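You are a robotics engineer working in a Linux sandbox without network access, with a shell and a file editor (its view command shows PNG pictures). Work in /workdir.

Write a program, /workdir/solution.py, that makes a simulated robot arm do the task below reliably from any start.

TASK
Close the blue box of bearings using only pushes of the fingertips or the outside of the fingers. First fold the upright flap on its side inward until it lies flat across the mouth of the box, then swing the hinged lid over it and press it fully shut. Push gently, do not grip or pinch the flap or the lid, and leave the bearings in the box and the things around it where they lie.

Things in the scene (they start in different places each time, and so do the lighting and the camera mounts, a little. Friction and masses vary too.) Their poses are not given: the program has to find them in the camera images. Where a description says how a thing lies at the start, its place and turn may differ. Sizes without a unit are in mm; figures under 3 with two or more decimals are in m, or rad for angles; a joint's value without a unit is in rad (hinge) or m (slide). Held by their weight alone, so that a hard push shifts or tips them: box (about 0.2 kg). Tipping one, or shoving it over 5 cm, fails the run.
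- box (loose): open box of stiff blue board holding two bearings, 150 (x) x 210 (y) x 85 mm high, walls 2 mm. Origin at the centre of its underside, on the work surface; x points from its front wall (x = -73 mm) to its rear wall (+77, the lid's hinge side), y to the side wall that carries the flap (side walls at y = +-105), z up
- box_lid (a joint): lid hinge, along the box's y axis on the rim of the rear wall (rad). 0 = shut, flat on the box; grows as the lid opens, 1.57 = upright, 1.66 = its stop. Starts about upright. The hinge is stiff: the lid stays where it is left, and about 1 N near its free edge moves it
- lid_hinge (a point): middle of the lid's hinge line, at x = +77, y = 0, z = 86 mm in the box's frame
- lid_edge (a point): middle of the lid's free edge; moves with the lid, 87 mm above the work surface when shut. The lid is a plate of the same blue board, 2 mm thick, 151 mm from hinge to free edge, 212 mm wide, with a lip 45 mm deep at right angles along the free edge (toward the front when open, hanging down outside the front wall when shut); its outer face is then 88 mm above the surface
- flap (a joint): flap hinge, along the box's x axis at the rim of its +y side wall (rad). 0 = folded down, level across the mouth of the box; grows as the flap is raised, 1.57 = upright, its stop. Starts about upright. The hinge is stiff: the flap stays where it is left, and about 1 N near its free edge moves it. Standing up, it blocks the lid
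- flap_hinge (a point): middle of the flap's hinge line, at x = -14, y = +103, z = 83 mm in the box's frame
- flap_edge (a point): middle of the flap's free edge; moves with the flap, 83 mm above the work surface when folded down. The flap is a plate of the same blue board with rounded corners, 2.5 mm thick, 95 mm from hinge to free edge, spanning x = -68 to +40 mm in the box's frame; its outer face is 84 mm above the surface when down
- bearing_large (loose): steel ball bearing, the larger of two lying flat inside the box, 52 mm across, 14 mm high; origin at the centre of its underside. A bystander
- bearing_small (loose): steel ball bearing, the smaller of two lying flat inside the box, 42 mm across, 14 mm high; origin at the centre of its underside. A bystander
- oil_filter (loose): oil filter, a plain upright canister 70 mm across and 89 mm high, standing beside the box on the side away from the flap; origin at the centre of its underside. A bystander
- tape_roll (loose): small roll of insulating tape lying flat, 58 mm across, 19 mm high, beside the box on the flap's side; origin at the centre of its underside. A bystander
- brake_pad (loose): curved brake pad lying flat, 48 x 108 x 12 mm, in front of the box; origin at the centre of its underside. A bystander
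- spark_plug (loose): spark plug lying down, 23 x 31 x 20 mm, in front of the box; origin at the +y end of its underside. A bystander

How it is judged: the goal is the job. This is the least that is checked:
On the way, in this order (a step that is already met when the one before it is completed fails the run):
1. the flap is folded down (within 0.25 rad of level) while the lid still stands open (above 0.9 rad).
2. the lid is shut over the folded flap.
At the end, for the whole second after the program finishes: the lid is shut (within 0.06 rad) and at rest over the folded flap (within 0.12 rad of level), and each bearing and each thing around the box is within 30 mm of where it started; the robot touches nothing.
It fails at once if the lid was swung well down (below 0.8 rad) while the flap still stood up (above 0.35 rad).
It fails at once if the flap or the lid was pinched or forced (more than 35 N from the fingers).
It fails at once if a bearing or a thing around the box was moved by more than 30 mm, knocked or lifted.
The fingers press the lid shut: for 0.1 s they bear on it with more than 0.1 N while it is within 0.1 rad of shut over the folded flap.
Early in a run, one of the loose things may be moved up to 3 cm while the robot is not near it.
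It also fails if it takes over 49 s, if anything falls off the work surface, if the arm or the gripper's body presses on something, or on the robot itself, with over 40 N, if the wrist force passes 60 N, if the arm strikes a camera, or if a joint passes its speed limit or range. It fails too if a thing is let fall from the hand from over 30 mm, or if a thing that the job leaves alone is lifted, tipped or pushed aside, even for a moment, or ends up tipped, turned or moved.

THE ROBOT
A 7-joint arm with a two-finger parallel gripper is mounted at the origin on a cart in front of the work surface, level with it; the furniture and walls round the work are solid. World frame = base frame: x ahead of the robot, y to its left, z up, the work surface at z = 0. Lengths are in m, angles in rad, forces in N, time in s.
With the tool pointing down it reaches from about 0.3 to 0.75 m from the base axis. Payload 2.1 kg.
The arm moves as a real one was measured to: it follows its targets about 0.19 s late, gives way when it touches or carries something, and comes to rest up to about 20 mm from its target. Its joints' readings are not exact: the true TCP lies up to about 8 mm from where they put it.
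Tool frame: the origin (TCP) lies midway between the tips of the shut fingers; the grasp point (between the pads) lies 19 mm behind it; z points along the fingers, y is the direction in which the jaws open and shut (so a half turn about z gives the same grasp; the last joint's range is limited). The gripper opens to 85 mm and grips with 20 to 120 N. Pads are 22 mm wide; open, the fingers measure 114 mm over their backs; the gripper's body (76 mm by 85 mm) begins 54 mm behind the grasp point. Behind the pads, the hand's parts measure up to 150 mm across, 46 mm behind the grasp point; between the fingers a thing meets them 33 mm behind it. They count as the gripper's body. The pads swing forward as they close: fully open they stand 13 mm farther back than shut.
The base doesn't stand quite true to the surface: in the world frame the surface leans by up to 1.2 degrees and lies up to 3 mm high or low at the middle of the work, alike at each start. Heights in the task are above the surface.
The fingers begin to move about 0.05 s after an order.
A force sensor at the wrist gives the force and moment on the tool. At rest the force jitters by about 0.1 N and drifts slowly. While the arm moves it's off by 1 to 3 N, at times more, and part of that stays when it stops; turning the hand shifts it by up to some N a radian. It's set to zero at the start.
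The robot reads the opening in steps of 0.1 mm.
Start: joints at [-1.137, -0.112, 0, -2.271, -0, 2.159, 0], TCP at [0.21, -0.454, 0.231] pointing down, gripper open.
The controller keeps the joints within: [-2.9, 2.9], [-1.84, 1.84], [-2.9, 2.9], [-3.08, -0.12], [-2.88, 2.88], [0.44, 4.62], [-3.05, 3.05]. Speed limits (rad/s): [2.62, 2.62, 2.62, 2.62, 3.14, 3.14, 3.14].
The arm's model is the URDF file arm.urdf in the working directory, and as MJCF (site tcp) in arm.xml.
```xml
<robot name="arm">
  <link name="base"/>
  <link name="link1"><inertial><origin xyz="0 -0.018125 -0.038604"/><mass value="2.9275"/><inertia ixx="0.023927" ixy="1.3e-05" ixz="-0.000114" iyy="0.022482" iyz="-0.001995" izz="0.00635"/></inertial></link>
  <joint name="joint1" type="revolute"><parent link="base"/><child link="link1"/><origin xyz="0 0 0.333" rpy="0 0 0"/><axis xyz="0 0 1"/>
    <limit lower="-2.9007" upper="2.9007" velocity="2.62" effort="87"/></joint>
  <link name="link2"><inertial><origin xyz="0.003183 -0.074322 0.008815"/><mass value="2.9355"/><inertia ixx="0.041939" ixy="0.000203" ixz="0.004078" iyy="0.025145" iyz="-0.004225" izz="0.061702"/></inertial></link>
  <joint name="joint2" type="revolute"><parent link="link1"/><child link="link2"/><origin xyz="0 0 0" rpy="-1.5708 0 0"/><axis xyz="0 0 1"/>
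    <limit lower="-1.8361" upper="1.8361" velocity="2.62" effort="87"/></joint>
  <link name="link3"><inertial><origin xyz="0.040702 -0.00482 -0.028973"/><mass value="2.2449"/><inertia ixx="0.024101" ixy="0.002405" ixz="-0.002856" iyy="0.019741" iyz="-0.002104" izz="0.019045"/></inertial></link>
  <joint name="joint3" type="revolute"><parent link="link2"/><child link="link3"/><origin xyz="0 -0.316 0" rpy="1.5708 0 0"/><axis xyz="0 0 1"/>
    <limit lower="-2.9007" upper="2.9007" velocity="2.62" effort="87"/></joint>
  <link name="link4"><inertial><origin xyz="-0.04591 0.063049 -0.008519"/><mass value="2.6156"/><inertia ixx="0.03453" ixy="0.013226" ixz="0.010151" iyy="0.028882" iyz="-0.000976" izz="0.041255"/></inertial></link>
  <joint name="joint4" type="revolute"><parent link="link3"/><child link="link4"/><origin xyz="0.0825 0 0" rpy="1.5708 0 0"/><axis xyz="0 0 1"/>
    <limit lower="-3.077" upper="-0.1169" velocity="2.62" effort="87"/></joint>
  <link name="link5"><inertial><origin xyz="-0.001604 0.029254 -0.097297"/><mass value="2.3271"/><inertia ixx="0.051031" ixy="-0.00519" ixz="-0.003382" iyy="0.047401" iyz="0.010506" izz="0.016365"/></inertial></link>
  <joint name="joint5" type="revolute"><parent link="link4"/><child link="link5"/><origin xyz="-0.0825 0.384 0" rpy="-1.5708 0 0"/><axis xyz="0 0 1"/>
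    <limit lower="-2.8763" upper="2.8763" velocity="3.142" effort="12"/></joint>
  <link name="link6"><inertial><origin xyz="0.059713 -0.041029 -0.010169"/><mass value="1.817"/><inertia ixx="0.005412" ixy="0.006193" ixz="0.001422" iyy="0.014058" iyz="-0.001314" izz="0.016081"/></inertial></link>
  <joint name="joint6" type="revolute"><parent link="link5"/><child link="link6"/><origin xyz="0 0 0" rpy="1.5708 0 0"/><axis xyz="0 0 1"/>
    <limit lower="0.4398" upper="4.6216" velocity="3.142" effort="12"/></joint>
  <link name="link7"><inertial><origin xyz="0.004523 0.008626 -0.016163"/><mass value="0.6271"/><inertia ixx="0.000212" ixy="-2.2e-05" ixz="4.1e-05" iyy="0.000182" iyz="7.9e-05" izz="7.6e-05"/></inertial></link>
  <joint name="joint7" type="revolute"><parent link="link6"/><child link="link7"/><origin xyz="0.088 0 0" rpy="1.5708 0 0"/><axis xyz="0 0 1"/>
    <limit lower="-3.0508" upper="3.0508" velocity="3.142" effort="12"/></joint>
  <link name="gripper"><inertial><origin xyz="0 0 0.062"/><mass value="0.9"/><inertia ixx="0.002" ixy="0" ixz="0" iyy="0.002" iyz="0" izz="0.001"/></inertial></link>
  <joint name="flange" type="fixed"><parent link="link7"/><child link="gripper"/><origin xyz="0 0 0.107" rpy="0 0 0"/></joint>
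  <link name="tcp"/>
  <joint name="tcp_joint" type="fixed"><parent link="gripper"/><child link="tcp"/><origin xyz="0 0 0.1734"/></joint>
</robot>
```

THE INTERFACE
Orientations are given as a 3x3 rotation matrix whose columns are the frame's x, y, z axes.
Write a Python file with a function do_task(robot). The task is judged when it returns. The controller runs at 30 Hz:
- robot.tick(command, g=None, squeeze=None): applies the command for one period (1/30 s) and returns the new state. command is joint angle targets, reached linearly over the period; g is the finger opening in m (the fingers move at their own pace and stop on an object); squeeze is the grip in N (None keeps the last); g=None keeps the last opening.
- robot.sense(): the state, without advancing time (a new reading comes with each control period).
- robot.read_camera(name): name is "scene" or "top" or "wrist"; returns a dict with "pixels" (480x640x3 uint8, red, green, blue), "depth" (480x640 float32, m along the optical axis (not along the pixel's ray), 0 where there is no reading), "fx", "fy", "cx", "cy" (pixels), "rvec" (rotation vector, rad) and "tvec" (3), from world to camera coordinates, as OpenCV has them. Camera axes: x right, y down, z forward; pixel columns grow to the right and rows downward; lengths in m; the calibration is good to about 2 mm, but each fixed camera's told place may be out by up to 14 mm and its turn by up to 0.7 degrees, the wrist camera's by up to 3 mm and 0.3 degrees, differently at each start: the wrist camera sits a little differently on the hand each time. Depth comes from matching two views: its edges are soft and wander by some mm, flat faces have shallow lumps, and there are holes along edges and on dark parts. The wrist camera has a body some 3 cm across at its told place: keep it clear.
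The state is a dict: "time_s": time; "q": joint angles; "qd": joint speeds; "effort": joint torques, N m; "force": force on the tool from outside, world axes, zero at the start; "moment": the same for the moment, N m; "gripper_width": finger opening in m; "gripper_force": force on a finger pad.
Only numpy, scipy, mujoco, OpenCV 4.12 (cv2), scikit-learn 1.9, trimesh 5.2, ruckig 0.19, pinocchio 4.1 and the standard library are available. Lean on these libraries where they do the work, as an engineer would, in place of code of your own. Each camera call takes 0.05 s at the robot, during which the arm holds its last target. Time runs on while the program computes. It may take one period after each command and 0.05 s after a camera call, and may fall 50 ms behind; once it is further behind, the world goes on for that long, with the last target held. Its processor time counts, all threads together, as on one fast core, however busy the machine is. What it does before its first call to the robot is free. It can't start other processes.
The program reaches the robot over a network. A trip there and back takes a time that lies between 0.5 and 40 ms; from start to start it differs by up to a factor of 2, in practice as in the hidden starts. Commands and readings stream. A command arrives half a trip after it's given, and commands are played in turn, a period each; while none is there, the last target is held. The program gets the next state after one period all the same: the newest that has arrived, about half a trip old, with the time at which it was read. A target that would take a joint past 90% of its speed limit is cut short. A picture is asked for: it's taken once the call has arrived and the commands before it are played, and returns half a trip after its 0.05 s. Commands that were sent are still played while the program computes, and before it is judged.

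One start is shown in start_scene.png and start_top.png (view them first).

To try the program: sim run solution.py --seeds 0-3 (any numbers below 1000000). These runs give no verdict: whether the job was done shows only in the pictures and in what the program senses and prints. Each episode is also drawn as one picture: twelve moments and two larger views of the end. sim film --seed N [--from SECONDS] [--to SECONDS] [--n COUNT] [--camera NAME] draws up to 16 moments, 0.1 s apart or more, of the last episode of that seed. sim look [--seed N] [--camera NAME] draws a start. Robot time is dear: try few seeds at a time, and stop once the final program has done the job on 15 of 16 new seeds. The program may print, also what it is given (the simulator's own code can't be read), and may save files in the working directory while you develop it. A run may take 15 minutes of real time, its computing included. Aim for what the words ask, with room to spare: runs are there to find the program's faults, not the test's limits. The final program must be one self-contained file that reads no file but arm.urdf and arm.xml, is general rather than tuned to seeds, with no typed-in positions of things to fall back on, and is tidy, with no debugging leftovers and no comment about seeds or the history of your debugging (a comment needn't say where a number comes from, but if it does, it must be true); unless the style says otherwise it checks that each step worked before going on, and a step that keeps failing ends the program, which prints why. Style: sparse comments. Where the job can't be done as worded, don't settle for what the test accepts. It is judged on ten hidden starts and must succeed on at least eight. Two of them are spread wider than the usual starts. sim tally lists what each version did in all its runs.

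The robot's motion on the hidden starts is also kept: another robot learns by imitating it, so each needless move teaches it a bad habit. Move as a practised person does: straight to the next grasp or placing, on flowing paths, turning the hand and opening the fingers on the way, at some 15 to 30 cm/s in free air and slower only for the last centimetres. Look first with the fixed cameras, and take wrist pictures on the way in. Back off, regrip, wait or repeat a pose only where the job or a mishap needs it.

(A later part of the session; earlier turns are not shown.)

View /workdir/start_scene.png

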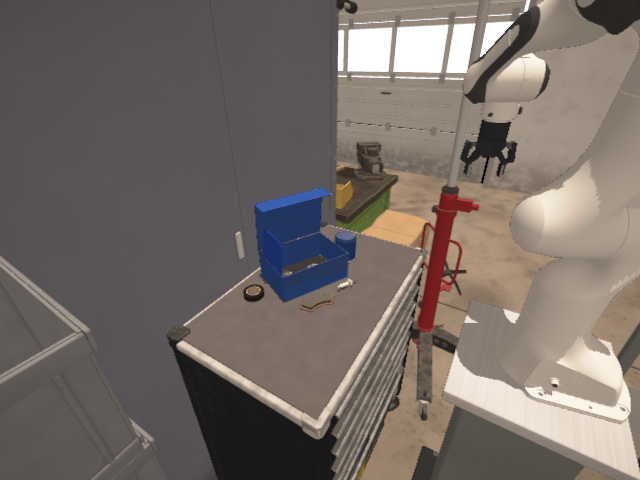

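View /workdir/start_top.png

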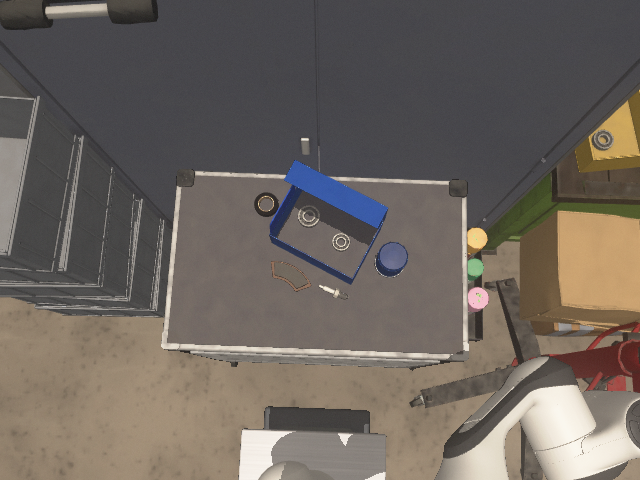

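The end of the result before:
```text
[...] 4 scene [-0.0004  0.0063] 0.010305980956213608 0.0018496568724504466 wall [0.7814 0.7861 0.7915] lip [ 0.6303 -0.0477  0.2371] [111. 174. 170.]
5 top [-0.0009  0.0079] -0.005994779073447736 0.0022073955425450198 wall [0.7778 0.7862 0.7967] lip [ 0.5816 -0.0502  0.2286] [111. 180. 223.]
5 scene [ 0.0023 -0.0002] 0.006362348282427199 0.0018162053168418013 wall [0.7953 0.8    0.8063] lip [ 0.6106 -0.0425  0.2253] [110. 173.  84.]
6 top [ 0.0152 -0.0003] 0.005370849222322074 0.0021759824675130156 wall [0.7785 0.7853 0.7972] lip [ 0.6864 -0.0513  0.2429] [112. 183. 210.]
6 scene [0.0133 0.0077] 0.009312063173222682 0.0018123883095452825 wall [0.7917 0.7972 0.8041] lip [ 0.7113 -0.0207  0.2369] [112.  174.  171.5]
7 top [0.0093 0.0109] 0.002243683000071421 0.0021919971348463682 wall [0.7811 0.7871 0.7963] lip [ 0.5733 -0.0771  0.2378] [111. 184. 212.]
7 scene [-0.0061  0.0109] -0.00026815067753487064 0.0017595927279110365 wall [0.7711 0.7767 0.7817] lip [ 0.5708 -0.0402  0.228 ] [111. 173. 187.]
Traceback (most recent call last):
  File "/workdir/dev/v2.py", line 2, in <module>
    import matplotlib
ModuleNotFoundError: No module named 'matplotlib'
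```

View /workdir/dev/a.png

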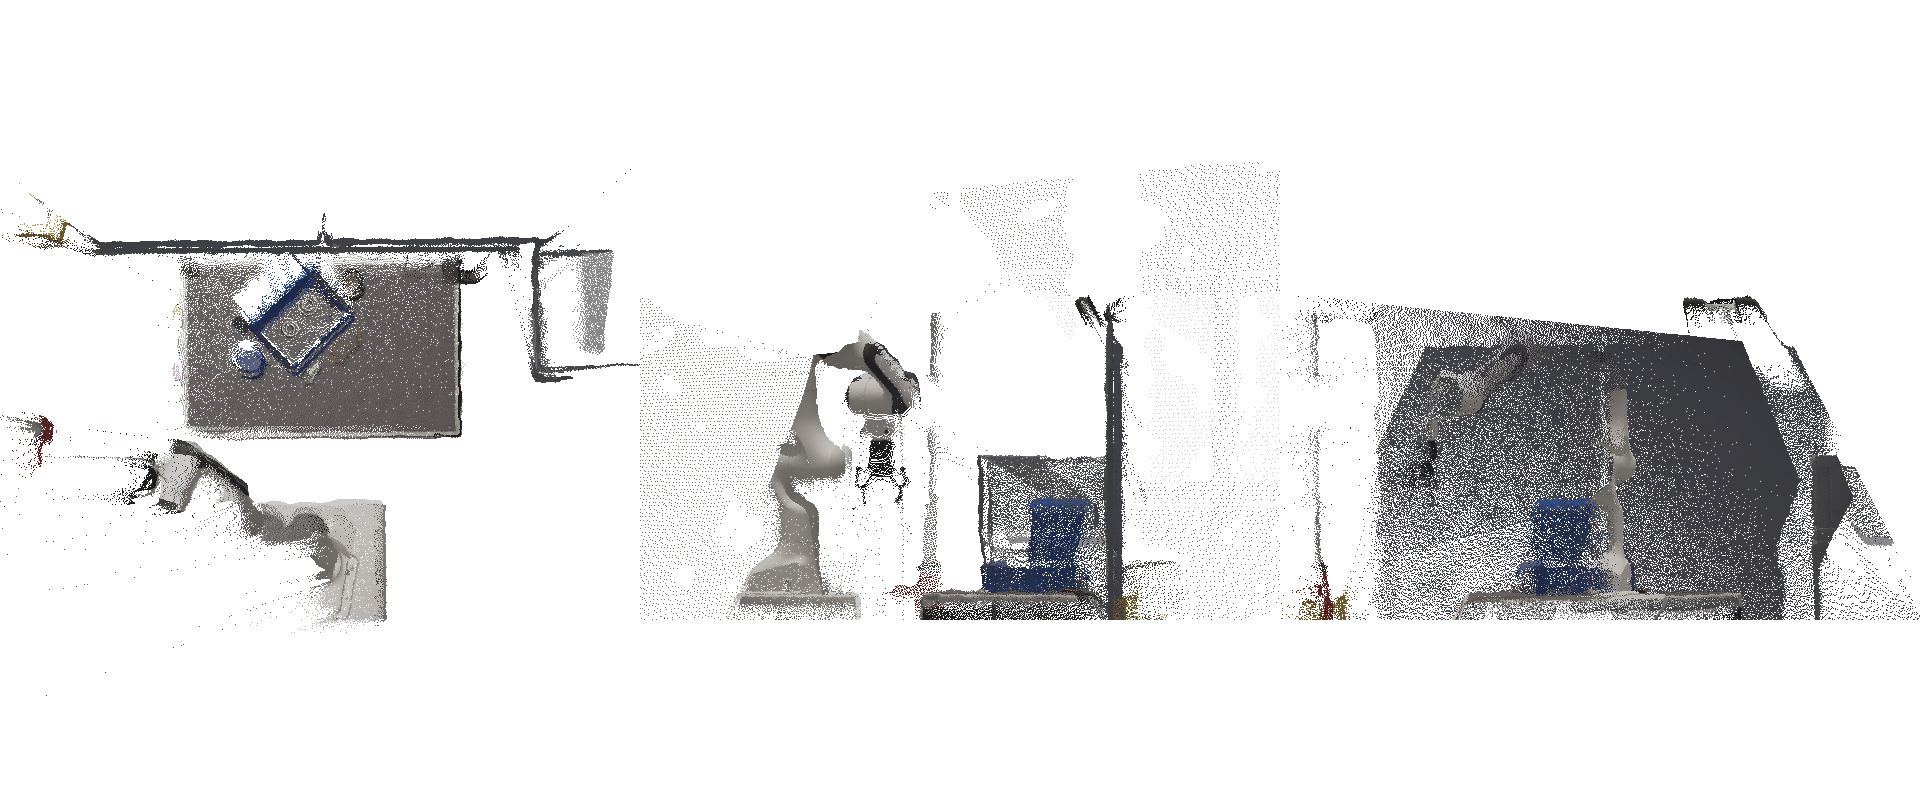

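```bash
cd /workdir; cat > dev/p1.py <<'E'
"""Close the box of bearings: fold the flap, then swing the lid shut, with shut fingers."""
from collections import deque
from dataclasses import dataclass

import cv2
import mujoco
import numpy as np
from scipy.interpolate import CubicSpline
from scipy.optimize import least_squares
from scipy.spatial.transform import Rotation, Slerp

DT = 1 / 30
X, Y, Z = np.eye(3)

# Box geometry, in the box's frame.
LID_HINGE, LID_LENGTH, LIP = np.array([0.077, 0, 0.086]), 0.151, 0.045
FLAP_HINGE, FLAP_LENGTH = np.array([-0.014, 0.103, 0.083]), 0.095
WALLS = [((-0.072, 0, 0.0425), (Y, Z, X), (0.105, 0.0425, 0)),
         ((0.076, 0, 0.0425), (Y, Z, X), (0.105, 0.0425, 0)),
         ((0.002, 0.104, 0.0425), (X, Z, Y), (0.075, 0.0425, 0)),
         ((0.002, -0.104, 0.0425), (X, Z, Y), (0.075, 0.0425, 0))]


class Failure(Exception):
    pass


# ---------------------------------------------------------------- perception

def lid_axes(angle):
    """Directions from hinge to free edge, and out of the outer face."""
    c, s = np.cos(angle), np.sin(angle)
    return np.array([-c, 0, s]), np.array([s, 0, c])


def flap_axes(angle):
    c, s = np.cos(angle), np.sin(angle)
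    return np.array([0, -c, s]), np.array([0, s, c])


def lid_plates(angle):
    along, out = lid_axes(angle)
    return [(LID_HINGE + along * LID_LENGTH / 2 + out * 0.001, (along, Y, out), (LID_LENGTH / 2, 0.106, 0)),
            (LID_HINGE + along * LID_LENGTH - out * LIP / 2, (out, Y, along), (LIP / 2, 0.106, 0))]


def flap_plates(angle):
    along, out = flap_axes(angle)
    return [(FLAP_HINGE + along * FLAP_LENGTH / 2, (along, X, out), (FLAP_LENGTH / 2, 0.054, 0))]


def plate_distance(points, plates):
    """Signed distance to the nearest of some rectangles (centre, axes, half sizes)."""
    centre, axes, half = (np.array(column) for column in zip(*plates))
    local = axes @ (points.T - centre[:, :, None])
    square = (np.maximum(np.abs(local) - half[:, :, None], 0) ** 2).sum(1)
    nearest, each = square.argmin(0), np.arange(len(points))
    return np.copysign(np.sqrt(square[nearest, each]), local[nearest, 2, each])


@dataclass
class Box:
    pos: np.ndarray
    rpy: np.ndarray
    flap: float
    lid: float

    @property
    def rot(self):
        return Rotation.from_euler("xyz", self.rpy)

    def local(self, points):
        return (points - self.pos) @ self.rot.as_matrix()

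    def distance(self, points):
        return plate_distance(self.local(points), WALLS + flap_plates(self.flap) + lid_plates(self.lid))


@dataclass
class View:
    blue: np.ndarray
    other: np.ndarray


def thin(points, count):
    return points[np.linspace(0, len(points) - 1, min(count, len(points))).astype(int)]


def look(robot, camera):
    """World points over the work surface, split into blue ones and the rest."""
    shot = robot.read_camera(camera)
    step = 4 if camera == "wrist" else 1
    kernel = np.ones((3, 3), np.uint8)
    depth = shot["depth"]
    smooth = cv2.morphologyEx(depth, cv2.MORPH_GRADIENT, kernel) < 0.04 * depth
    hsv = cv2.cvtColor(shot["pixels"], cv2.COLOR_RGB2HSV)
    blue = cv2.erode(cv2.inRange(hsv, (100, 125, 30), (125, 255, 255)), kernel) > 0
    turn = cv2.Rodrigues(np.asarray(shot["rvec"], float))[0]

    def cloud(mask, stride):
        v, u = (stride * index for index in np.nonzero((mask & smooth)[::stride, ::stride]))
        rays = np.c_[(u - shot["cx"]) / shot["fx"], (v - shot["cy"]) / shot["fy"], np.ones(len(u))]
        points = (rays * depth[v, u, None] - shot["tvec"]) @ turn
        return points[np.all((points > (0.25, -0.45, -0.04)) & (points < (0.9, 0.45, 0.32)), axis=1)]

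    return View(cloud(blue, step), cloud(~blue, 4 + step))


def near_box(box, view, margin, count):
    """The view's points on the box, and those on the surface around it."""
    blue = thin(view.blue, 4 * count)
    local = box.local(blue)
    inside = np.all((local > (-0.08 - margin, -0.107 - margin, 0.005)) &
                    (local < (0.095 + margin, 0.107 + margin, 0.25 + margin)), axis=1)
    local = box.local(view.other)
    level = (np.abs(local[:, 2]) < 0.025) & (np.abs(local[:, :2]).max(1) < 0.2) & (local[:, 0] < 0.06)
    return thin(blue[inside], count), thin(view.other[level], count // 4)


def refine(box, views, scale, count):
    """Fit the box to one view, or to two whose cameras disagree by an unknown shift."""
    clouds = [near_box(box, view, 3 * scale, count) for view in views]
    start = np.r_[box.pos, box.rpy, box.flap, box.lid, np.zeros(3 * len(views) - 3)]
    spread = np.r_[[0.03] * 3, 0.004, 0.004, 0.2, 0.2, 0.1, [0.02] * (len(start) - 8)]
    prior = np.r_[start[:3], 0, 0, start[5:]]

    def residuals(p):
        trial = Box(p[:3], p[3:6], p[6], p[7])
        shifts = (p[8:], -p[8:]) if len(views) == 2 else (0,)
        parts = [0.002 * (p - prior) / spread]
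        for (blue, surface), shift in zip(clouds, shifts):
            parts += [trial.distance(blue + shift), trial.local(surface + shift)[:, 2]]
        return np.concatenate(parts)

    p = least_squares(residuals, start, loss="cauchy", f_scale=scale, x_scale="jac", max_nfev=7).x
    if len(views) == 2:
        for view, shift in zip(views, (p[8:], -p[8:])):
            view.blue, view.other = view.blue + shift, view.other + shift
    return Box(p[:3], p[3:6], p[6], p[7])


def best_angle(points, plates, others):
    """Hinge angle that explains most of the points which the other plates do not."""
    points = points[np.abs(plate_distance(points, others)) > 0.006]
    angles = np.arange(0, 1.7, 0.05)
    votes = [np.exp(-(plate_distance(points, plates(a)) / 0.005) ** 2).sum() for a in angles]
    return angles[np.argmax(votes)], max(votes)


def share_explained(box, view):
    blue, _ = near_box(box, view, 0.015, 500)
    return np.mean(np.abs(box.distance(blue)) < 0.006) if len(blue) > 100 else 0.0


def find_box(robot):
    """First estimate from the fixed cameras, seeded by the raised lid's lip."""
    for _ in range(3):
        top, scene = look(robot, "top"), look(robot, "scene")
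        lip = top.blue[top.blue[:, 2] > 0.205]
        if len(lip) < 100:
            continue
        lip = lip[np.linalg.norm(lip - np.median(lip, 0), axis=1) < 0.13]
        centre = lip.mean(0)
        back = np.linalg.eigh(np.cov(lip[:, :2].T))[1][:, 0]
        body = np.vstack([top.blue, scene.blue])
        back *= np.sign(back @ (centre - body[body[:, 2] < 0.1].mean(0))[:2])
        box = Box(np.r_[centre[:2] - 0.055 * back, 0], np.r_[0, 0, np.arctan2(back[1], back[0])], 1.45, 1.57)
        for scale in (0.015, 0.008, 0.004, 0.003):
            box = refine(box, [top, scene], scale, 500)
        if min(share_explained(box, top), share_explained(box, scene)) > 0.6:
            return box
    raise Failure("the fixed cameras do not show an open box")
E
cat > dev/t1.py <<'E'
import pickle,time
from p1 import *
np.set_printoptions(precision=3,suppress=True)
class R:
    def __init__(s,d):s.d=d
    def read_camera(s,n):return s.d[n]
def draw(c,box,crop=None,k=1):
    im=cv2.resize(c['pixels'],None,fx=k,fy=k)
    for ce,ax,h in WALLS+flap_plates(box.flap)+lid_plates(box.lid):
        P=np.array([np.array(ce)+a*h[0]*ax[0]+b*h[1]*ax[1] for a,b in((1,1),(1,-1),(-1,-1),(-1,1))])
        P=(box.rot.apply(P)+box.pos)@cv2.Rodrigues(c['rvec'])[0].T+c['tvec']
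        uv=(P[:,:2]/P[:,2:]*c['fx']+[c['cx'],c['cy']])*k
        cv2.polylines(im,[uv.round().astype('i4')],True,(255,255,0),1)
    return im
if __name__=='__main__':
  for i in range(8):
    d=pickle.load(open(f's{i}.pkl','rb'));t=time.process_time()
    b=find_box(R(d));print(i,b,time.process_time()-t)
    for n in('top','scene'):
        v=look(R(d),n);c=b
        for s in(.01,.005,.003,.003):c=refine(c,[v],s,500)
        print('   ',n,len(v.blue),c.pos-b.pos,c.rpy,round(c.flap,2),round(c.lid,2),share_explained(c,v))
E
cd dev; OMP_NUM_THREADS=1 python t1.py
```

```text
0 Box(pos=array([ 0.591, -0.038,  0.009]), rpy=array([ 0.01 ,  0.009, -0.764]), flap=np.float64(1.5311091783749107), lid=np.float64(1.6343444789456478)) 0.2818720760000001
    top 2587 [ 0.008 -0.002  0.001] [ 0.003  0.008 -0.76 ] 1.55 1.6 0.894
    scene 5263 [-0.009  0.001 -0.003] [ 0.013  0.023 -0.767] 1.48 1.62 0.982
1 Box(pos=array([ 0.557,  0.038, -0.003]), rpy=array([ 0.006, -0.024,  0.748]), flap=np.float64(1.3000157510444341), lid=np.float64(1.4924549140545476)) 0.3155584699999998
    top 2464 [-0.011  0.007  0.002] [ 0.007 -0.02   0.75 ] 1.33 1.49 0.904
    scene 3266 [ 0.005 -0.013 -0.003] [ 0.005 -0.022  0.746] -4.98 1.54 0.992
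2 Box(pos=array([0.609, 0.006, 0.005]), rpy=array([ 0.02 ,  0.008, -0.538]), flap=np.float64(1.4170570533804985), lid=np.float64(1.577475481442114)) 0.25529112899999995
    top 2260 [ 0.007 -0.004  0.014] [ 0.018  0.003 -0.558] 1.42 1.54 0.84
    scene 5514 [-0.007  0.004 -0.014] [ 0.019  0.011 -0.533] 1.42 1.58 0.966
3 Box(pos=array([ 0.619, -0.121,  0.007]), rpy=array([ 0.004, -0.   ,  0.117]), flap=np.float64(1.218773376470187), lid=np.float64(1.5295843407249874)) 0.298157239
    top 2932 [-0.002 -0.011  0.003] [-0.001 -0.002  0.105] 1.21 1.5 0.93
    scene 3251 [ 0.002  0.01  -0.002] [ 0.004 -0.004  0.121] 1.22 1.55 0.982
4 Box(pos=array([ 0.566, -0.048,  0.002]), rpy=array([ 0.002,  0.004, -0.29 ]), flap=np.float64(1.4105540021078382), lid=np.float64(1.512552332303141)) 0.29182303900000006
    top 1972 [-0.006 -0.003 -0.007] [-0.001  0.003 -0.306] 1.41 1.47 0.902
    scene 4135 [0.005 0.002 0.008] [ 0.005  0.003 -0.286] 1.42 1.53 0.978
5 Box(pos=array([ 0.543, -0.024,  0.   ]), rpy=array([-0.004, -0.   , -0.552]), flap=np.float64(1.18946788658053), lid=np.float64(1.522800460922792)) 0.2783462499999998
    top 1825 [-0.005 -0.001 -0.005] [-0.009  0.001 -0.556] 1.15 1.49 0.884
    scene 5225 [0.007 0.    0.006] [ 0.002 -0.005 -0.548] 1.2 1.54 0.974
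6 Box(pos=array([ 0.637, -0.04 ,  0.009]), rpy=array([ 0.005, -0.01 , -0.118]), flap=np.float64(-0.3983200169172816), lid=np.float64(1.5725060698471307)) 0.2642251810000005
    top 2222 [-0.007 -0.009 -0.002] [ 0.003 -0.014 -0.127] -0.38 1.57 0.898
    scene 4215 [0.007 0.007 0.002] [ 0.011 -0.01  -0.112] -0.41 1.58 0.836
7 Box(pos=array([ 0.507, -0.045,  0.001]), rpy=array([ 0.016, -0.003, -0.327]), flap=np.float64(1.3099835730642724), lid=np.float64(1.6129776235317193)) 0.3024925999999999
    top 2235 [ 0.01  -0.002  0.001] [ 0.027 -0.012 -0.31 ] 1.24 1.58 0.882
    scene 4443 [-0.009  0.005 -0.001] [ 0.011  0.004 -0.328] 1.3 1.61 0.984
```

```bash
cd /workdir/dev; python - <<'E'
s=open('p1.py').read()
a=s.index('    start = np.r_[box.pos');b=s.index('    if len(views) == 2:\n        for')
s=s[:a]+'''    start = np.r_[box.pos, box.rpy, box.flap, box.lid, np.zeros(3 * len(views) - 3)]
    prior = np.r_[start[:3], 0, 0, start[5:]]
    spread = np.r_[0.01, 0.01, 0.01, 0.002, 0.002, 0.1, 0.1, 0.05, [0.01] * (len(start) - 8)]

    def residuals(change):
        p = start + change * spread
        trial = Box(p[:3], p[3:6], p[6], p[7])
        shifts = (p[8:], -p[8:]) if len(views) == 2 else (0,)
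        parts = [0.001 * (p - prior) / spread]
        for (blue, surface), shift in zip(clouds, shifts):
            parts += [trial.distance(blue + shift), trial.local(surface + shift)[:, 2]]
        return np.concatenate(parts)

    fit = least_squares(residuals, np.zeros_like(start), loss="soft_l1", f_scale=scale / 2, max_nfev=6)
    p = start + fit.x * spread
'''+s[b:]
open('p1.py','w').write(s)
E
OMP_NUM_THREADS=1 python t1.py
```

```text
0 Box(pos=array([ 0.591, -0.038,  0.009]), rpy=array([ 0.011,  0.01 , -0.765]), flap=np.float64(1.5297732075869774), lid=np.float64(1.6302630726635388)) 0.220139592
    top 2587 [ 0.008 -0.002  0.001] [ 0.011  0.001 -0.762] 1.56 1.61 0.888
    scene 5263 [-0.008  0.001 -0.002] [ 0.013  0.019 -0.767] 1.48 1.62 0.976
1 Box(pos=array([ 0.557,  0.038, -0.003]), rpy=array([ 0.005, -0.024,  0.747]), flap=np.float64(1.2976777155825927), lid=np.float64(1.489134274790616)) 0.20786704500000008
    top 2464 [-0.01   0.008  0.002] [ 0.005 -0.018  0.743] 1.31 1.47 0.9
    scene 3266 [ 0.007 -0.011 -0.002] [ 0.003 -0.025  0.744] 1.29 1.53 0.99
2 Box(pos=array([0.609, 0.006, 0.005]), rpy=array([ 0.021,  0.01 , -0.539]), flap=np.float64(1.405174834643955), lid=np.float64(1.5726595398201617)) 0.19163686800000002
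    top 2260 [ 0.007 -0.004  0.014] [ 0.018  0.005 -0.559] 1.41 1.53 0.836
    scene 5514 [-0.006  0.004 -0.014] [ 0.022  0.011 -0.533] 1.42 1.58 0.97
3 Box(pos=array([ 0.619, -0.121,  0.007]), rpy=array([ 0.004, -0.001,  0.117]), flap=np.float64(1.2164135495340989), lid=np.float64(1.5252640273360167)) 0.16764381900000003
    top 2932 [-0.002 -0.011  0.003] [-0.    -0.001  0.105] 1.21 1.49 0.93
    scene 3251 [ 0.002  0.01  -0.002] [ 0.004 -0.004  0.121] 1.21 1.55 0.982
4 Box(pos=array([ 0.565, -0.05 ,  0.002]), rpy=array([ 0.002,  0.005, -0.291]), flap=np.float64(1.4096820589065122), lid=np.float64(1.5076310917228866)) 0.28340800300000013
    top 1972 [-0.002  0.007 -0.007] [-0.001  0.004 -0.305] 1.41 1.47 0.902
    scene 4135 [0.006 0.004 0.008] [ 0.005  0.003 -0.286] 1.42 1.53 0.978
5 Box(pos=array([ 0.543, -0.024,  0.   ]), rpy=array([-0.002,  0.   , -0.551]), flap=np.float64(1.1928436580069954), lid=np.float64(1.5212914153646748)) 0.2128127329999998
    top 1825 [-0.005 -0.    -0.006] [-0.005 -0.005 -0.556] 1.15 1.49 0.888
    scene 5225 [0.007 0.    0.006] [ 0.002 -0.005 -0.548] 1.2 1.54 0.974
6 Box(pos=array([ 0.637, -0.04 ,  0.009]), rpy=array([ 0.006, -0.009, -0.119]), flap=np.float64(1.5488016885126776), lid=np.float64(1.565980078856676)) 0.1881657080000001
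    top 2222 [-0.007 -0.009 -0.002] [ 0.002 -0.012 -0.129] 1.55 1.56 0.898
    scene 4215 [0.006 0.007 0.001] [ 0.009 -0.007 -0.115] 1.55 1.58 0.978
7 Box(pos=array([ 0.507, -0.045,  0.   ]), rpy=array([ 0.016, -0.003, -0.327]), flap=np.float64(1.3096730769677551), lid=np.float64(1.6118826206358845)) 0.21455676599999984
    top 2235 [ 0.009 -0.003  0.001] [ 0.022 -0.012 -0.31 ] 1.27 1.58 0.886
    scene 4443 [-0.009  0.005 -0.001] [ 0.012  0.003 -0.328] 1.3 1.61 0.984
```

```bash
cd /workdir/dev; cat > p2.py <<'E'


def remeasure(box, view):
    """Update the estimate from a wrist view, a slice of the work at each step."""
    yield
    for scale in (0.015, 0.008, 0.004):
        box = refine(box, [view], scale, 300)
        yield
    points = box.local(near_box(box, view, 0.01, 400)[0])
    lid, votes = best_angle(points, lid_plates, WALLS + flap_plates(box.flap))
    if votes > 25:
        box.lid = lid
    yield
    flap, votes = best_angle(points, flap_plates, WALLS + lid_plates(box.lid))
    if votes > 25:
        box.flap = flap
    yield
    box = refine(box, [view], 0.003, 400)
    return box if share_explained(box, view) > 0.75 else None


# ---------------------------------------------------------------- paths, in the box's frame

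# The hand leans toward the box's front: that clears the raised lid and the wall behind it.
LEAN = np.radians(20)
HAND = Rotation.from_euler("xy", [np.pi, -LEAN])
TIP = np.array([0.011, 0.007, 0])
FAST, NEAR, PUSH, PRESS = 0.28, 0.14, 0.10, 0.025
OVERTRAVEL = 0.02


@dataclass
class Waypoint:
    point: np.ndarray
    speed: float
    action: str = ""


def tip_at(hinge, axes, radius, gap=0.0):
    """TCP position that leaves a gap between the fingertips and a plate's outer face."""
    along, out = axes
    return hinge + along * radius + out * (0.002 + TIP @ np.abs(HAND.inv().apply(out)) + gap)


def swing(hinge, axes, angle, first, last):
    """Push a plate level. Sliding toward the hinge makes friction hold the box down."""
    angles = np.linspace(max(angle - 0.2, 0.2), 0.2, 6 if angle > 0.7 else 1)
    path = [Waypoint(tip_at(hinge, axes(a), np.interp(a, (0.2, 1.5), (last, first))), PUSH) for a in angles]
    level = tip_at(hinge, axes(0), last)
    return path + [Waypoint(level + 0.006 * Z, PRESS, "press"), Waypoint(level - OVERTRAVEL * Z, PRESS)]


def flap_path(box):
    hinge, axes = FLAP_HINGE - 0.016 * X, flap_axes(box.flap)
    path = [Waypoint(tip_at(hinge, axes, FLAP_LENGTH + 0.04, -0.01), NEAR, "look"),
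            Waypoint(tip_at(hinge, axes, FLAP_LENGTH + 0.012, 0.017), NEAR)] if box.flap > 0.7 else []
    path.append(Waypoint(tip_at(hinge, axes, 0.08, 0.014), PUSH))
    return path + swing(hinge, flap_axes, box.flap, 0.078, 0.068)


def lid_path(box):
    axes = lid_axes(box.lid)
    path = [Waypoint(tip_at(LID_HINGE, axes, LID_LENGTH + 0.018, -LIP - 0.04), FAST),
            Waypoint(tip_at(LID_HINGE, axes, LID_LENGTH + 0.032, -0.02), NEAR),
            Waypoint(tip_at(LID_HINGE, axes, LID_LENGTH + 0.012, 0.012), PUSH)] if box.lid > 0.7 else []
    path.append(Waypoint(tip_at(LID_HINGE, axes, 0.136, 0.012), PUSH))
    return path + swing(LID_HINGE, lid_axes, box.lid, 0.132, 0.118)


class Course:
    """A smooth curve through waypoints, with a speed that eases for bends and for the end."""
    ACCELERATION, SIDEWAYS = 0.6, 0.35

    def __init__(self, start, waypoints):
        points = np.array([start] + [w.point for w in waypoints])
        knots = np.r_[0, np.cumsum(np.linalg.norm(np.diff(points, axis=0), axis=1) ** 0.75)]
        u = np.linspace(0, knots[-1], 800)
        spline = CubicSpline(knots, points, bc_type="natural")
        self.points, first, second = spline(u), spline(u, 1), spline(u, 2)
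        steps = np.linalg.norm(np.diff(self.points, axis=0), axis=1)
        self.lengths = np.r_[0, np.cumsum(steps)]
        self.marks = np.interp(knots[1:], u, self.lengths)
        bend = np.linalg.norm(np.cross(first, second), axis=1) / np.linalg.norm(first, axis=1) ** 3
        limit = np.interp(self.lengths, self.marks, [w.speed for w in waypoints])
        square = np.minimum(limit ** 2, self.SIDEWAYS / (bend + 1e-6))
        square[-1] = 0
        braking = 2 * self.ACCELERATION * self.lengths
        self.squares = np.minimum.accumulate((square + braking)[::-1])[::-1] - braking

    def point(self, s):
        return np.array([np.interp(s, self.lengths, column) for column in self.points.T])

    def speed(self, s):
        return np.sqrt(max(np.interp(s, self.lengths, self.squares), 1e-4))


# ---------------------------------------------------------------- control

class Kinematics:
    def __init__(self):
        self.model = mujoco.MjModel.from_xml_path("arm.xml")
        self.data = mujoco.MjData(self.model)
        self.low, self.high = self.model.jnt_range.T + [[0.05], [-0.05]]

    def forward(self, q):
        self.data.qpos[:] = q
        mujoco.mj_kinematics(self.model, self.data)
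        return self.data.site_xpos[0].copy(), Rotation.from_matrix(self.data.site_xmat[0].reshape(3, 3))

    def inverse(self, q, pos, rot):
        jac = np.zeros((6, 7))
        for _ in range(3):
            p, r = self.forward(q)
            mujoco.mj_comPos(self.model, self.data)
            mujoco.mj_jacSite(self.model, self.data, jac[:3], jac[3:], 0)
            error = np.r_[pos - p, (rot * r.inv()).as_rotvec()]
            posture = -0.03 * q[2] * np.eye(7)[2]
            step = posture + jac.T @ np.linalg.solve(jac @ jac.T + 1e-4 * np.eye(6), error - jac @ posture)
            q = np.clip(q + np.clip(step, -0.02, 0.02), self.low, self.high)
        return q


class Arm:
    """Follows courses laid out in the box's frame, which glides to each new estimate."""
    LAG_TICKS, TRIM_RATE, PRESS_FORCE, FORCE_LIMIT = 6, 2.0, 3.0, 18.0

    def __init__(self, robot, kinematics, box):
        self.robot, self.kinematics, self.box = robot, kinematics, box
        self.state = robot.sense()
        self.q = np.array(self.state["q"])
        self.sent = deque([self.q] * self.LAG_TICKS, self.LAG_TICKS)
        self.forces = deque([np.array(self.state["force"])], 12)
        self.trim = np.zeros(7)
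        self.frame = np.tile(np.r_[box.pos, box.rpy], (2, 1))
        pos, rot = kinematics.forward(self.q)
        self.point, self.hand = box.local(pos), box.rot.inv() * rot
        self.job, self.seen = None, False

    def tick(self, trim=True):
        self.frame[0] += 0.3 * (np.r_[self.box.pos, self.box.rpy] - self.frame[0])
        self.frame[1] += 0.3 * (self.frame[0] - self.frame[1])
        rot = Rotation.from_euler("xyz", self.frame[1, 3:])
        self.q = self.kinematics.inverse(self.q, self.frame[1, :3] + rot.apply(self.point), rot * self.hand)
        self.state = self.robot.tick(self.q + self.trim, g=0.0, squeeze=20)
        self.forces.append(np.array(self.state["force"]))
        if trim:
            self.trim = np.clip(self.trim + self.TRIM_RATE * DT * (self.sent[0] - self.state["q"]), -0.05, 0.05)
        self.sent.append(self.q)
        if self.job:
            try:
                next(self.job)
            except StopIteration as done:
                self.job, self.seen = None, done.value is not None
                self.box = done.value or self.box

    def look(self):
        self.job = remeasure(self.box, look(self.robot, "wrist"))

    def follow(self, waypoints, go_on=lambda: True):
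        """Returns how the move ended: "arrived", "pressed", "blocked" or "called off"."""
        course = Course(self.point, waypoints)
        actions = deque((mark, w.action) for mark, w in zip(course.marks, waypoints) if w.action)
        turn = Slerp([0, 1], Rotation.concatenate([self.hand, HAND]))
        s, speed, rest_force, outcome = 0.0, 0.0, None, None
        while s < course.lengths[-1]:
            if outcome:
                speed -= 2 * course.ACCELERATION * DT
                if speed <= 0:
                    break
            else:
                speed = min(speed + course.ACCELERATION * DT, course.speed(s + speed * DT / 2))
            s += speed * DT
            share = min(s / course.marks[0], 1)
            self.point, self.hand = course.point(s), turn(share * share * (3 - 2 * share))
            self.tick(trim=rest_force is None)
            if outcome:
                continue
            if actions and s >= actions[0][0]:
                if actions.popleft()[1] == "press":
                    rest_force = np.median(self.forces, axis=0)
                else:
                    self.look()
            force = (self.forces[-1] + self.forces[-2]) / 2
            if rest_force is not None and force[2] - rest_force[2] > self.PRESS_FORCE:
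                outcome = "pressed"
            elif np.linalg.norm(force) > self.FORCE_LIMIT and s > 0.02:
                outcome = "blocked"
            elif not self.job and not go_on():
                outcome = "called off"
        return outcome or "arrived"

    def hold(self, seconds):
        for _ in range(round(seconds / DT)):
            self.tick(trim=False)

    def inspect(self):
        self.look()
        while self.job:
            self.tick()


# ---------------------------------------------------------------- task

def do_task(robot):
    kinematics = Kinematics()
    arm = Arm(robot, kinematics, find_box(robot))
    print(arm.follow([Waypoint(np.array([-0.11, -0.01, 0.255]), FAST, "look")] + flap_path(arm.box)))
    print(arm.follow([Waypoint(np.array([-0.038, 0.025, 0.17]), FAST, "look")] + lid_path(arm.box)))
    arm.hold(0.2)
    print(arm.follow([Waypoint(np.array([-0.08, 0, 0.19]), FAST)]))
    arm.hold(0.15)
    arm.inspect()
E
cat > wrap.py <<'E'


import pickle as _pk, time as _tm
np.set_printoptions(precision=3, suppress=True, linewidth=200)
class _Log:
    def __init__(s, r): s.r=r; s.log=[]; s.pics=[]; s.arm=None; s.ev=[]
    def sense(s): return s.r.sense()
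    def tick(s, c, g=None, squeeze=None):
        st=s.r.tick(c,g=g,squeeze=squeeze); a=s.arm
        s.log.append((st,np.array(c),a.q.copy(),a.point.copy(),np.r_[a.box.pos,a.box.rpy,a.box.flap,a.box.lid])); return st
    def read_camera(s,n):
        c=s.r.read_camera(n); s.pics.append((n,s.r.sense()['time_s'],c)); return c
_do=do_task; _init=Arm.__init__; _rem=remeasure; _fol=Arm.follow
def do_task(robot):
    global remeasure
    L=_Log(robot)
    def init(self,*a):
        _init(self,*a); L.arm=self; b=self.box
        L.ev.append('fixed %s %s flap %.2f lid %.2f'%(b.pos,b.rpy,b.flap,b.lid))
    Arm.__init__=init
    def rem(box,view,*a):
        t=robot.sense()['time_s']
        b=yield from _rem(box,view,*a)
        L.ev.append('t=%.2f '%t+('REJECTED' if b is None else 'wrist %s %s flap %.3f lid %.3f share %.2f'%(b.pos,b.rpy,b.flap,b.lid,share_explained(b,view))))
        return b
    remeasure=rem
    def fol(self,*a,**k):
        o=_fol(self,*a,**k); L.ev.append('t=%.2f %s at %s F %s'%(self.state['time_s'],o,self.point,self.state['force'])); return o
    Arm.follow=fol
    try: _do(L)
    finally:
        for n in('top','scene'): L.read_camera(n)
        name='dev/log_%d.pkl'%int(abs(L.pics[0][2]['tvec'][0]*1e7))
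        print('\n'.join(L.ev)); print(name)
        _pk.dump((L.log,L.pics),open(name,'wb'))
E
cat > build.sh <<'E'
cd /workdir; cat dev/p1.py dev/p2.py > solution.py; cat solution.py dev/wrap.py > dev/dbg.py
E
sh build.sh
cat > t2.py <<'E'
import sys,os;sys.path.insert(0,'/workdir');os.chdir('/workdir')
from solution import *
np.set_printoptions(precision=3,suppress=True,linewidth=200)
im=np.full((800,1600,3),255,'u1')
for k,(fl,li) in enumerate([(1.55,1.63),(1.2,1.48)]):
    b=Box(np.zeros(3),np.zeros(3),fl,li)
    c1=Course(np.array([-.4,-.4,.23]),[Waypoint(np.array([-0.11, -0.01, 0.255]), FAST, "look")] + flap_path(b))
    c2=Course(c1.points[-1]+.015*Z,[Waypoint(np.array([-0.038, 0.025, 0.17]), FAST, "look")] + lid_path(b))
    for j,(c,ax,hg,af,a,Ln) in enumerate([(c1,1,FLAP_HINGE,flap_axes,fl,.095),(c2,0,LID_HINGE,lid_axes,li,.151)]):
        f=lambda p:(int(j*800+450+p[ax]*2500),int(850-p[2]*2500))
        for p,v in zip(c.points,c.squares): 
            if p[ax]>-.15:cv2.circle(im,f(p),2,(255*k,int(v**.5/.28*255),255-255*k),-1)
        e=hg+af(a)[0]*Ln
        cv2.line(im,f(hg),f(e),(255*k,0,255-255*k),2);cv2.line(im,f(hg),f(hg+af(0)[0]*Ln),(0,0,0),2)
        if j:cv2.line(im,f(e),f(e-af(a)[1]*.045),(255*k,0,255-255*k),2)
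        print(c.lengths[-1],(np.diff(c.lengths)/np.sqrt(c.squares[:-1])).sum())
cv2.imwrite('dev/a.png',im)
class F:
    def __init__(s):s.q=np.array([-1.137,-.105,0,-2.271,0,2.159,0]);s.Q=[]
    def sense(s):return dict(q=s.q,force=np.zeros(3))
    def tick(s,c,**k):s.Q.append(c);s.q=s.Q[max(len(s.Q)-7,0)];return s.sense()
for x,y,yaw in[(.66,0,0),(.62,.1,-.9),(.6,-.15,.9),(.47,.1,.9),(.47,-.15,-.9),(.66,-.17,.1),(.66,.17,-.1),(.46,0,0)]:
    r=F();K=Kinematics();a=Arm(r,K,Box(np.array([x,y,0]),np.array([0,0,yaw]),1.5,1.62));a.look=lambda:0
    a.follow([Waypoint(np.array([-0.11, -0.01, 0.255]), FAST, "look")] + flap_path(a.box));a.follow([Waypoint(np.array([-0.038, 0.025, 0.17]), FAST, "look")] + lid_path(a.box))
    Q=np.array(r.Q);print(x,y,yaw,len(Q)/30,'\n',Q.min(0),Q.max(0),abs(np.diff(Q,axis=0)).max(0)*30)
E
python t2.py
```

View /workdir/dev/a.png

```text
0.849591797848351 5.450433922985615
0.5758710852055678 5.3263676808495335
0.802293802078788 5.10142890157838
0.5356174917956765 5.041091405223606
0.66 0 0 11.533333333333333 
 [-1.136 -0.479 -0.002 -2.613 -0.2    2.158 -0.22 ] [ 0.133  0.474  0.216 -1.593  0.184  2.991  0.368] [0.584 0.617 0.184 0.774 0.446 0.605 0.718]
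0.62 0.1 -0.9 12.266666666666667 
 [-1.137 -0.854 -0.033 -2.817 -0.591  2.118  0.001] [ 0.34   0.56   0.551 -1.534  0.158  2.539  1.683] [0.65  1.005 0.552 0.806 0.795 0.449 0.829]
0.6 -0.15 0.9 11.1 
 [-1.136 -0.135 -0.029 -2.479  0.     2.066 -1.771] [-0.214  0.386  0.116 -1.81   0.622  2.557  0.021] [0.393 0.444 0.209 0.558 0.466 0.565 1.8  ]
0.47 0.1 0.9 11.333333333333334 
 [-1.136 -0.615 -0.081 -2.95   0.     2.158 -1.618] [ 0.309  0.004  0.189 -2.272  1.002  2.898  0.023] [0.73  0.82  0.412 0.548 1.106 0.836 1.26 ]
0.47 -0.15 -0.9 11.233333333333333 
 [-1.137 -0.949 -0.093 -2.909 -0.945  2.159  0.001] [-0.143  0.1    0.415 -2.27   0.126  2.897  1.511] [0.671 1.017 0.442 0.738 0.949 0.639 0.867]
0.66 -0.17 0.1 11.066666666666666 
 [-1.136 -0.217 -0.044 -2.371  0.     2.155 -0.778] [-0.156  0.538  0.131 -1.481  0.436  2.901  0.04 ] [0.51  0.553 0.177 0.761 0.327 0.6   0.927]
0.66 0.17 -0.1 12.066666666666666 
 [-1.137 -0.71  -0.036 -2.757 -0.436  2.159  0.001] [ 0.414  0.538  0.33  -1.482  0.173  2.871  0.844] [0.641 0.836 0.296 0.808 0.606 0.493 0.628]
0.46 0 0 11.2 
 [-1.137 -1.096 -0.18  -3.002 -0.879  2.159 -0.394] [ 0.198 -0.012  0.37  -2.273  0.325  3.225  0.786] [1.8   1.078 1.677 0.729 1.8   1.089 1.8  ]
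```

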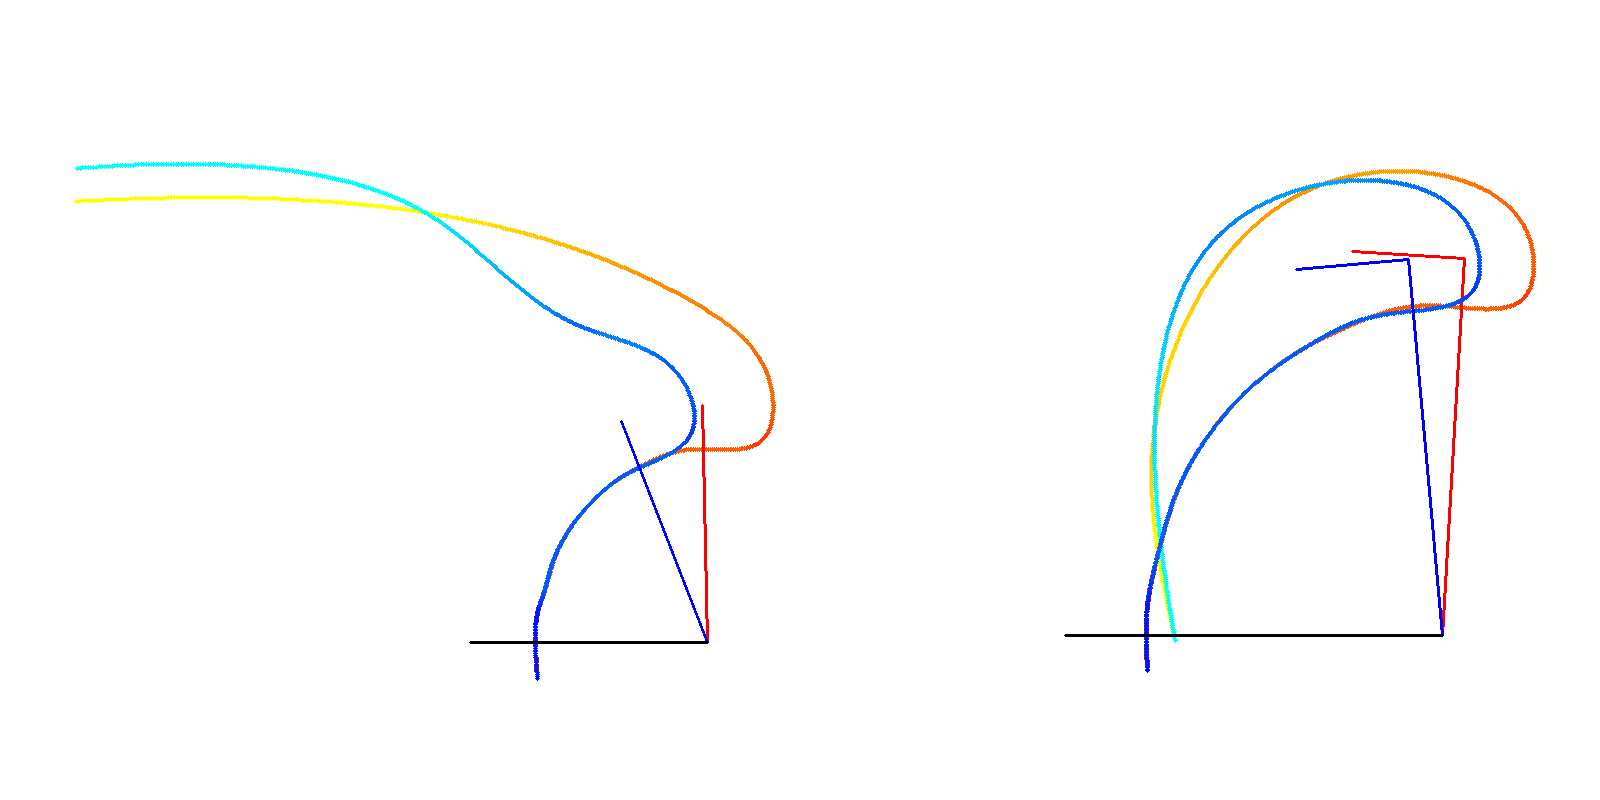

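```bash
cd /workdir/dev; python - <<'E'
s=open('p2.py').read()
a=s.index('# The hand leans');b=s.index('class Course')
s=s[:a]+'''TIP = np.array([0.011, 0.007, 0])
FAST, NEAR, PUSH, PRESS = 0.28, 0.15, 0.11, 0.025
OVERTRAVEL = 0.02


@dataclass
class Waypoint:
    point: np.ndarray
    speed: float
    action: str = ""


class Panel:
    """A hinged plate. The hand leans to the box's front to clear the raised lid and the wall."""

    def __init__(self, hinge, axes, lean, first_radius, last_radius):
        self.hinge, self.axes, self.radii = hinge, axes, (last_radius, first_radius)
        self.hand = Rotation.from_euler("xy", [180, -lean], degrees=True)

    def tip(self, angle, radius, gap=0.0):
        """TCP position that leaves a gap between the fingertips and the outer face."""
        along, out = self.axes(angle)
        return self.hinge + along * radius + out * (0.002 + TIP @ np.abs(self.hand.inv().apply(out)) + gap)

    def swing(self, angle, gap):
        """Push the plate level. Sliding toward the hinge makes friction hold the box down."""
        def on(a, gap=0.0):
            return self.tip(a, np.interp(a, (0.2, 1.6), self.radii), gap)

        arc = [Waypoint(on(a), PUSH) for a in np.linspace(angle, 0, int(angle / 0.2) + 1)[1:-1]]
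        return ([Waypoint(on(angle, gap), PUSH)] + arc +
                [Waypoint(on(0, 0.006), PRESS, "press"), Waypoint(on(0, -OVERTRAVEL), PRESS)])


FLAP = Panel(FLAP_HINGE - 0.016 * X, flap_axes, 12, 0.079, 0.068)
LID = Panel(LID_HINGE, lid_axes, 20, 0.135, 0.118)


def flap_path(box):
    over = [Waypoint(FLAP.tip(box.flap, FLAP_LENGTH + 0.04, -0.012), NEAR, "look"),
            Waypoint(FLAP.tip(box.flap, FLAP_LENGTH + 0.012, 0.016), NEAR)]
    return (over if box.flap > 0.7 else []) + FLAP.swing(box.flap, 0.012)


def lid_path(box):
    over = [Waypoint(LID.tip(box.lid, LID_LENGTH + 0.014, -LIP - 0.04), FAST),
            Waypoint(LID.tip(box.lid, LID_LENGTH + 0.03, -0.02), NEAR),
            Waypoint(LID.tip(box.lid, LID_LENGTH + 0.01, 0.013), PUSH)]
    return (over if box.lid > 0.7 else []) + LID.swing(box.lid, 0.01)


def way_in(start, goal):
    """A viewpoint on the line to the goal, kept in front of the lid."""
    point = goal + 0.14 * (start - goal) / np.linalg.norm(start - goal)
    return Waypoint(np.r_[min(point[0], -0.075), point[1], 0.245], FAST, "look")


'''+s[b:]
s=s.replace('def follow(self, waypoints, go_on','def follow(self, waypoints, hand, go_on').replace('[self.hand, HAND]','[self.hand, hand]')
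a=s.index('    print(arm.follow([Waypoint(np.array([-0.11')
s=s[:a]+'''    path = flap_path(arm.box)
    arm.follow([way_in(arm.point, path[0].point)] + path, FLAP.hand)
    arm.follow([Waypoint(np.array([-0.034, 0.025, 0.17]), FAST, "look")] + lid_path(arm.box), LID.hand)
    arm.hold(0.2)
    arm.follow([Waypoint(np.array([-0.06, 0, 0.19]), FAST)], LID.hand)
    arm.hold(0.15)
    arm.inspect()
'''
open('p2.py','w').write(s)
s=open('t2.py').read()
s=s[:s.index('im=np.full')]+s[s.index('class F'):s.index('for x,y,yaw')]+'''
import solution
Arm.look=lambda s:0
for x,y,yaw in[(.66,0,0),(.62,.1,-.9),(.6,-.15,.9),(.47,.1,.9),(.47,-.15,-.9),(.66,-.17,.1),(.66,.17,-.1),(.46,0,0)]:
    r=F();solution.find_box=lambda r:Box(np.array([x,y,0]),np.array([0,0,yaw]),1.5,1.62)
    do_task(r)
    Q=np.array(r.Q);print(x,y,yaw,len(Q)/30,'\\n',Q.min(0),Q.max(0),abs(np.diff(Q,axis=0)).max(0)*30)
'''
open('t2.py','w').write(s)
E
sh build.sh; python t2.py; cd ..; sim run dev/dbg.py --seeds 0; ls pics
```

```text
0.66 0 0 12.466666666666667 
 [-1.136 -0.403 -0.01  -2.549 -0.1    2.159 -0.193] [ 0.138  0.471  0.196 -1.593  0.128  2.991  0.276] [0.567 0.698 0.192 0.777 0.286 0.607 0.609]
0.62 0.1 -0.9 12.933333333333334 
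 [-1.137 -0.686 -0.046 -2.741 -0.592  2.074  0.001] [ 0.36   0.579  0.413 -1.479  0.138  2.539  1.683] [0.599 0.88  0.388 0.944 0.567 0.496 0.734]
0.6 -0.15 0.9 11.766666666666667 
 [-1.136 -0.317 -0.511 -2.444  0.     2.151 -1.762] [-0.135  0.386  0.041 -1.811  0.579  2.566  0.01 ] [1.754 0.473 1.204 0.512 0.543 0.609 1.8  ]
0.47 0.1 0.9 12.266666666666667 
 [-1.137 -0.812 -0.078 -2.862  0.     2.08  -1.618] [ 0.252  0.004  0.2   -2.273  0.927  2.856  0.011] [0.747 0.863 0.432 0.651 0.95  0.734 1.224]
0.47 -0.15 -0.9 11.9 
 [-1.137 -0.706 -0.084 -2.782 -0.945  2.159  0.001] [-0.139  0.111  0.338 -2.27   0.104  2.897  1.511] [0.574 0.864 0.314 0.67  1.043 0.733 0.873]
0.66 -0.17 0.1 12.0 
 [-1.136 -0.278 -0.04  -2.438  0.     2.158 -0.781] [-0.151  0.536  0.136 -1.481  0.44   2.871  0.036] [0.549 0.646 0.172 0.763 0.491 0.619 0.815]
0.66 0.17 -0.1 12.966666666666667 
 [-1.136 -0.496 -0.048 -2.617 -0.44   2.159  0.001] [ 0.411  0.536  0.247 -1.482  0.122  2.871  0.781] [0.588 0.683 0.2   0.788 0.487 0.498 0.51 ]
0.46 0 0 12.066666666666666 
 [-1.137 -0.742 -0.06  -2.974 -0.093  2.159 -0.381] [ 0.133 -0.034  0.303 -2.272  0.222  3.225  0.309] [0.659 1.144 0.363 0.596 0.248 1.112 0.698]
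seed 0: ran (14.08 s, 0.1 s of it while the program computed)
  peaks (forces smoothed over 0.04 s; joint_speed as a share of its limit): {'wrist_N': 5.14, 'joint_speed': 0.31}
  printed:
    fixed [ 0.591 -0.038  0.009] [ 0.011  0.01  -0.765] flap 1.53 lid 1.63
    t=2.47 wrist [ 0.603 -0.047  0.011] [ 0.009 -0.012 -0.781] flap 1.530 lid 1.624 share 1.00
    t=3.23 wrist [ 0.603 -0.044  0.011] [ 0.008 -0.007 -0.781] flap 1.460 lid 1.627 share 1.00
    t=6.10 pressed at [-0.03   0.035  0.068] F [-5.508  0.134  6.271]
    t=6.80 wrist [ 0.597 -0.042  0.01 ] [ 0.007 -0.009 -0.73 ] flap -0.015 lid 1.640 share 1.00
    t=11.13 pressed at [-0.041  0.     0.082] F [-5.179 -0.502  3.565]
    t=12.20 arrived at [-0.06  0.    0.19] F [-2.577 -1.394 -0.475]
    t=12.43 wrist [ 0.561 -0.056  0.01 ] [ 0.016 -0.004 -0.755] flap 0.030 lid -0.015 share 0.90
    dev/log_252218.pkl
seed 0 drawn, picture: /workdir/pics/film_9_0.png
1 run
film_9_0.png
```

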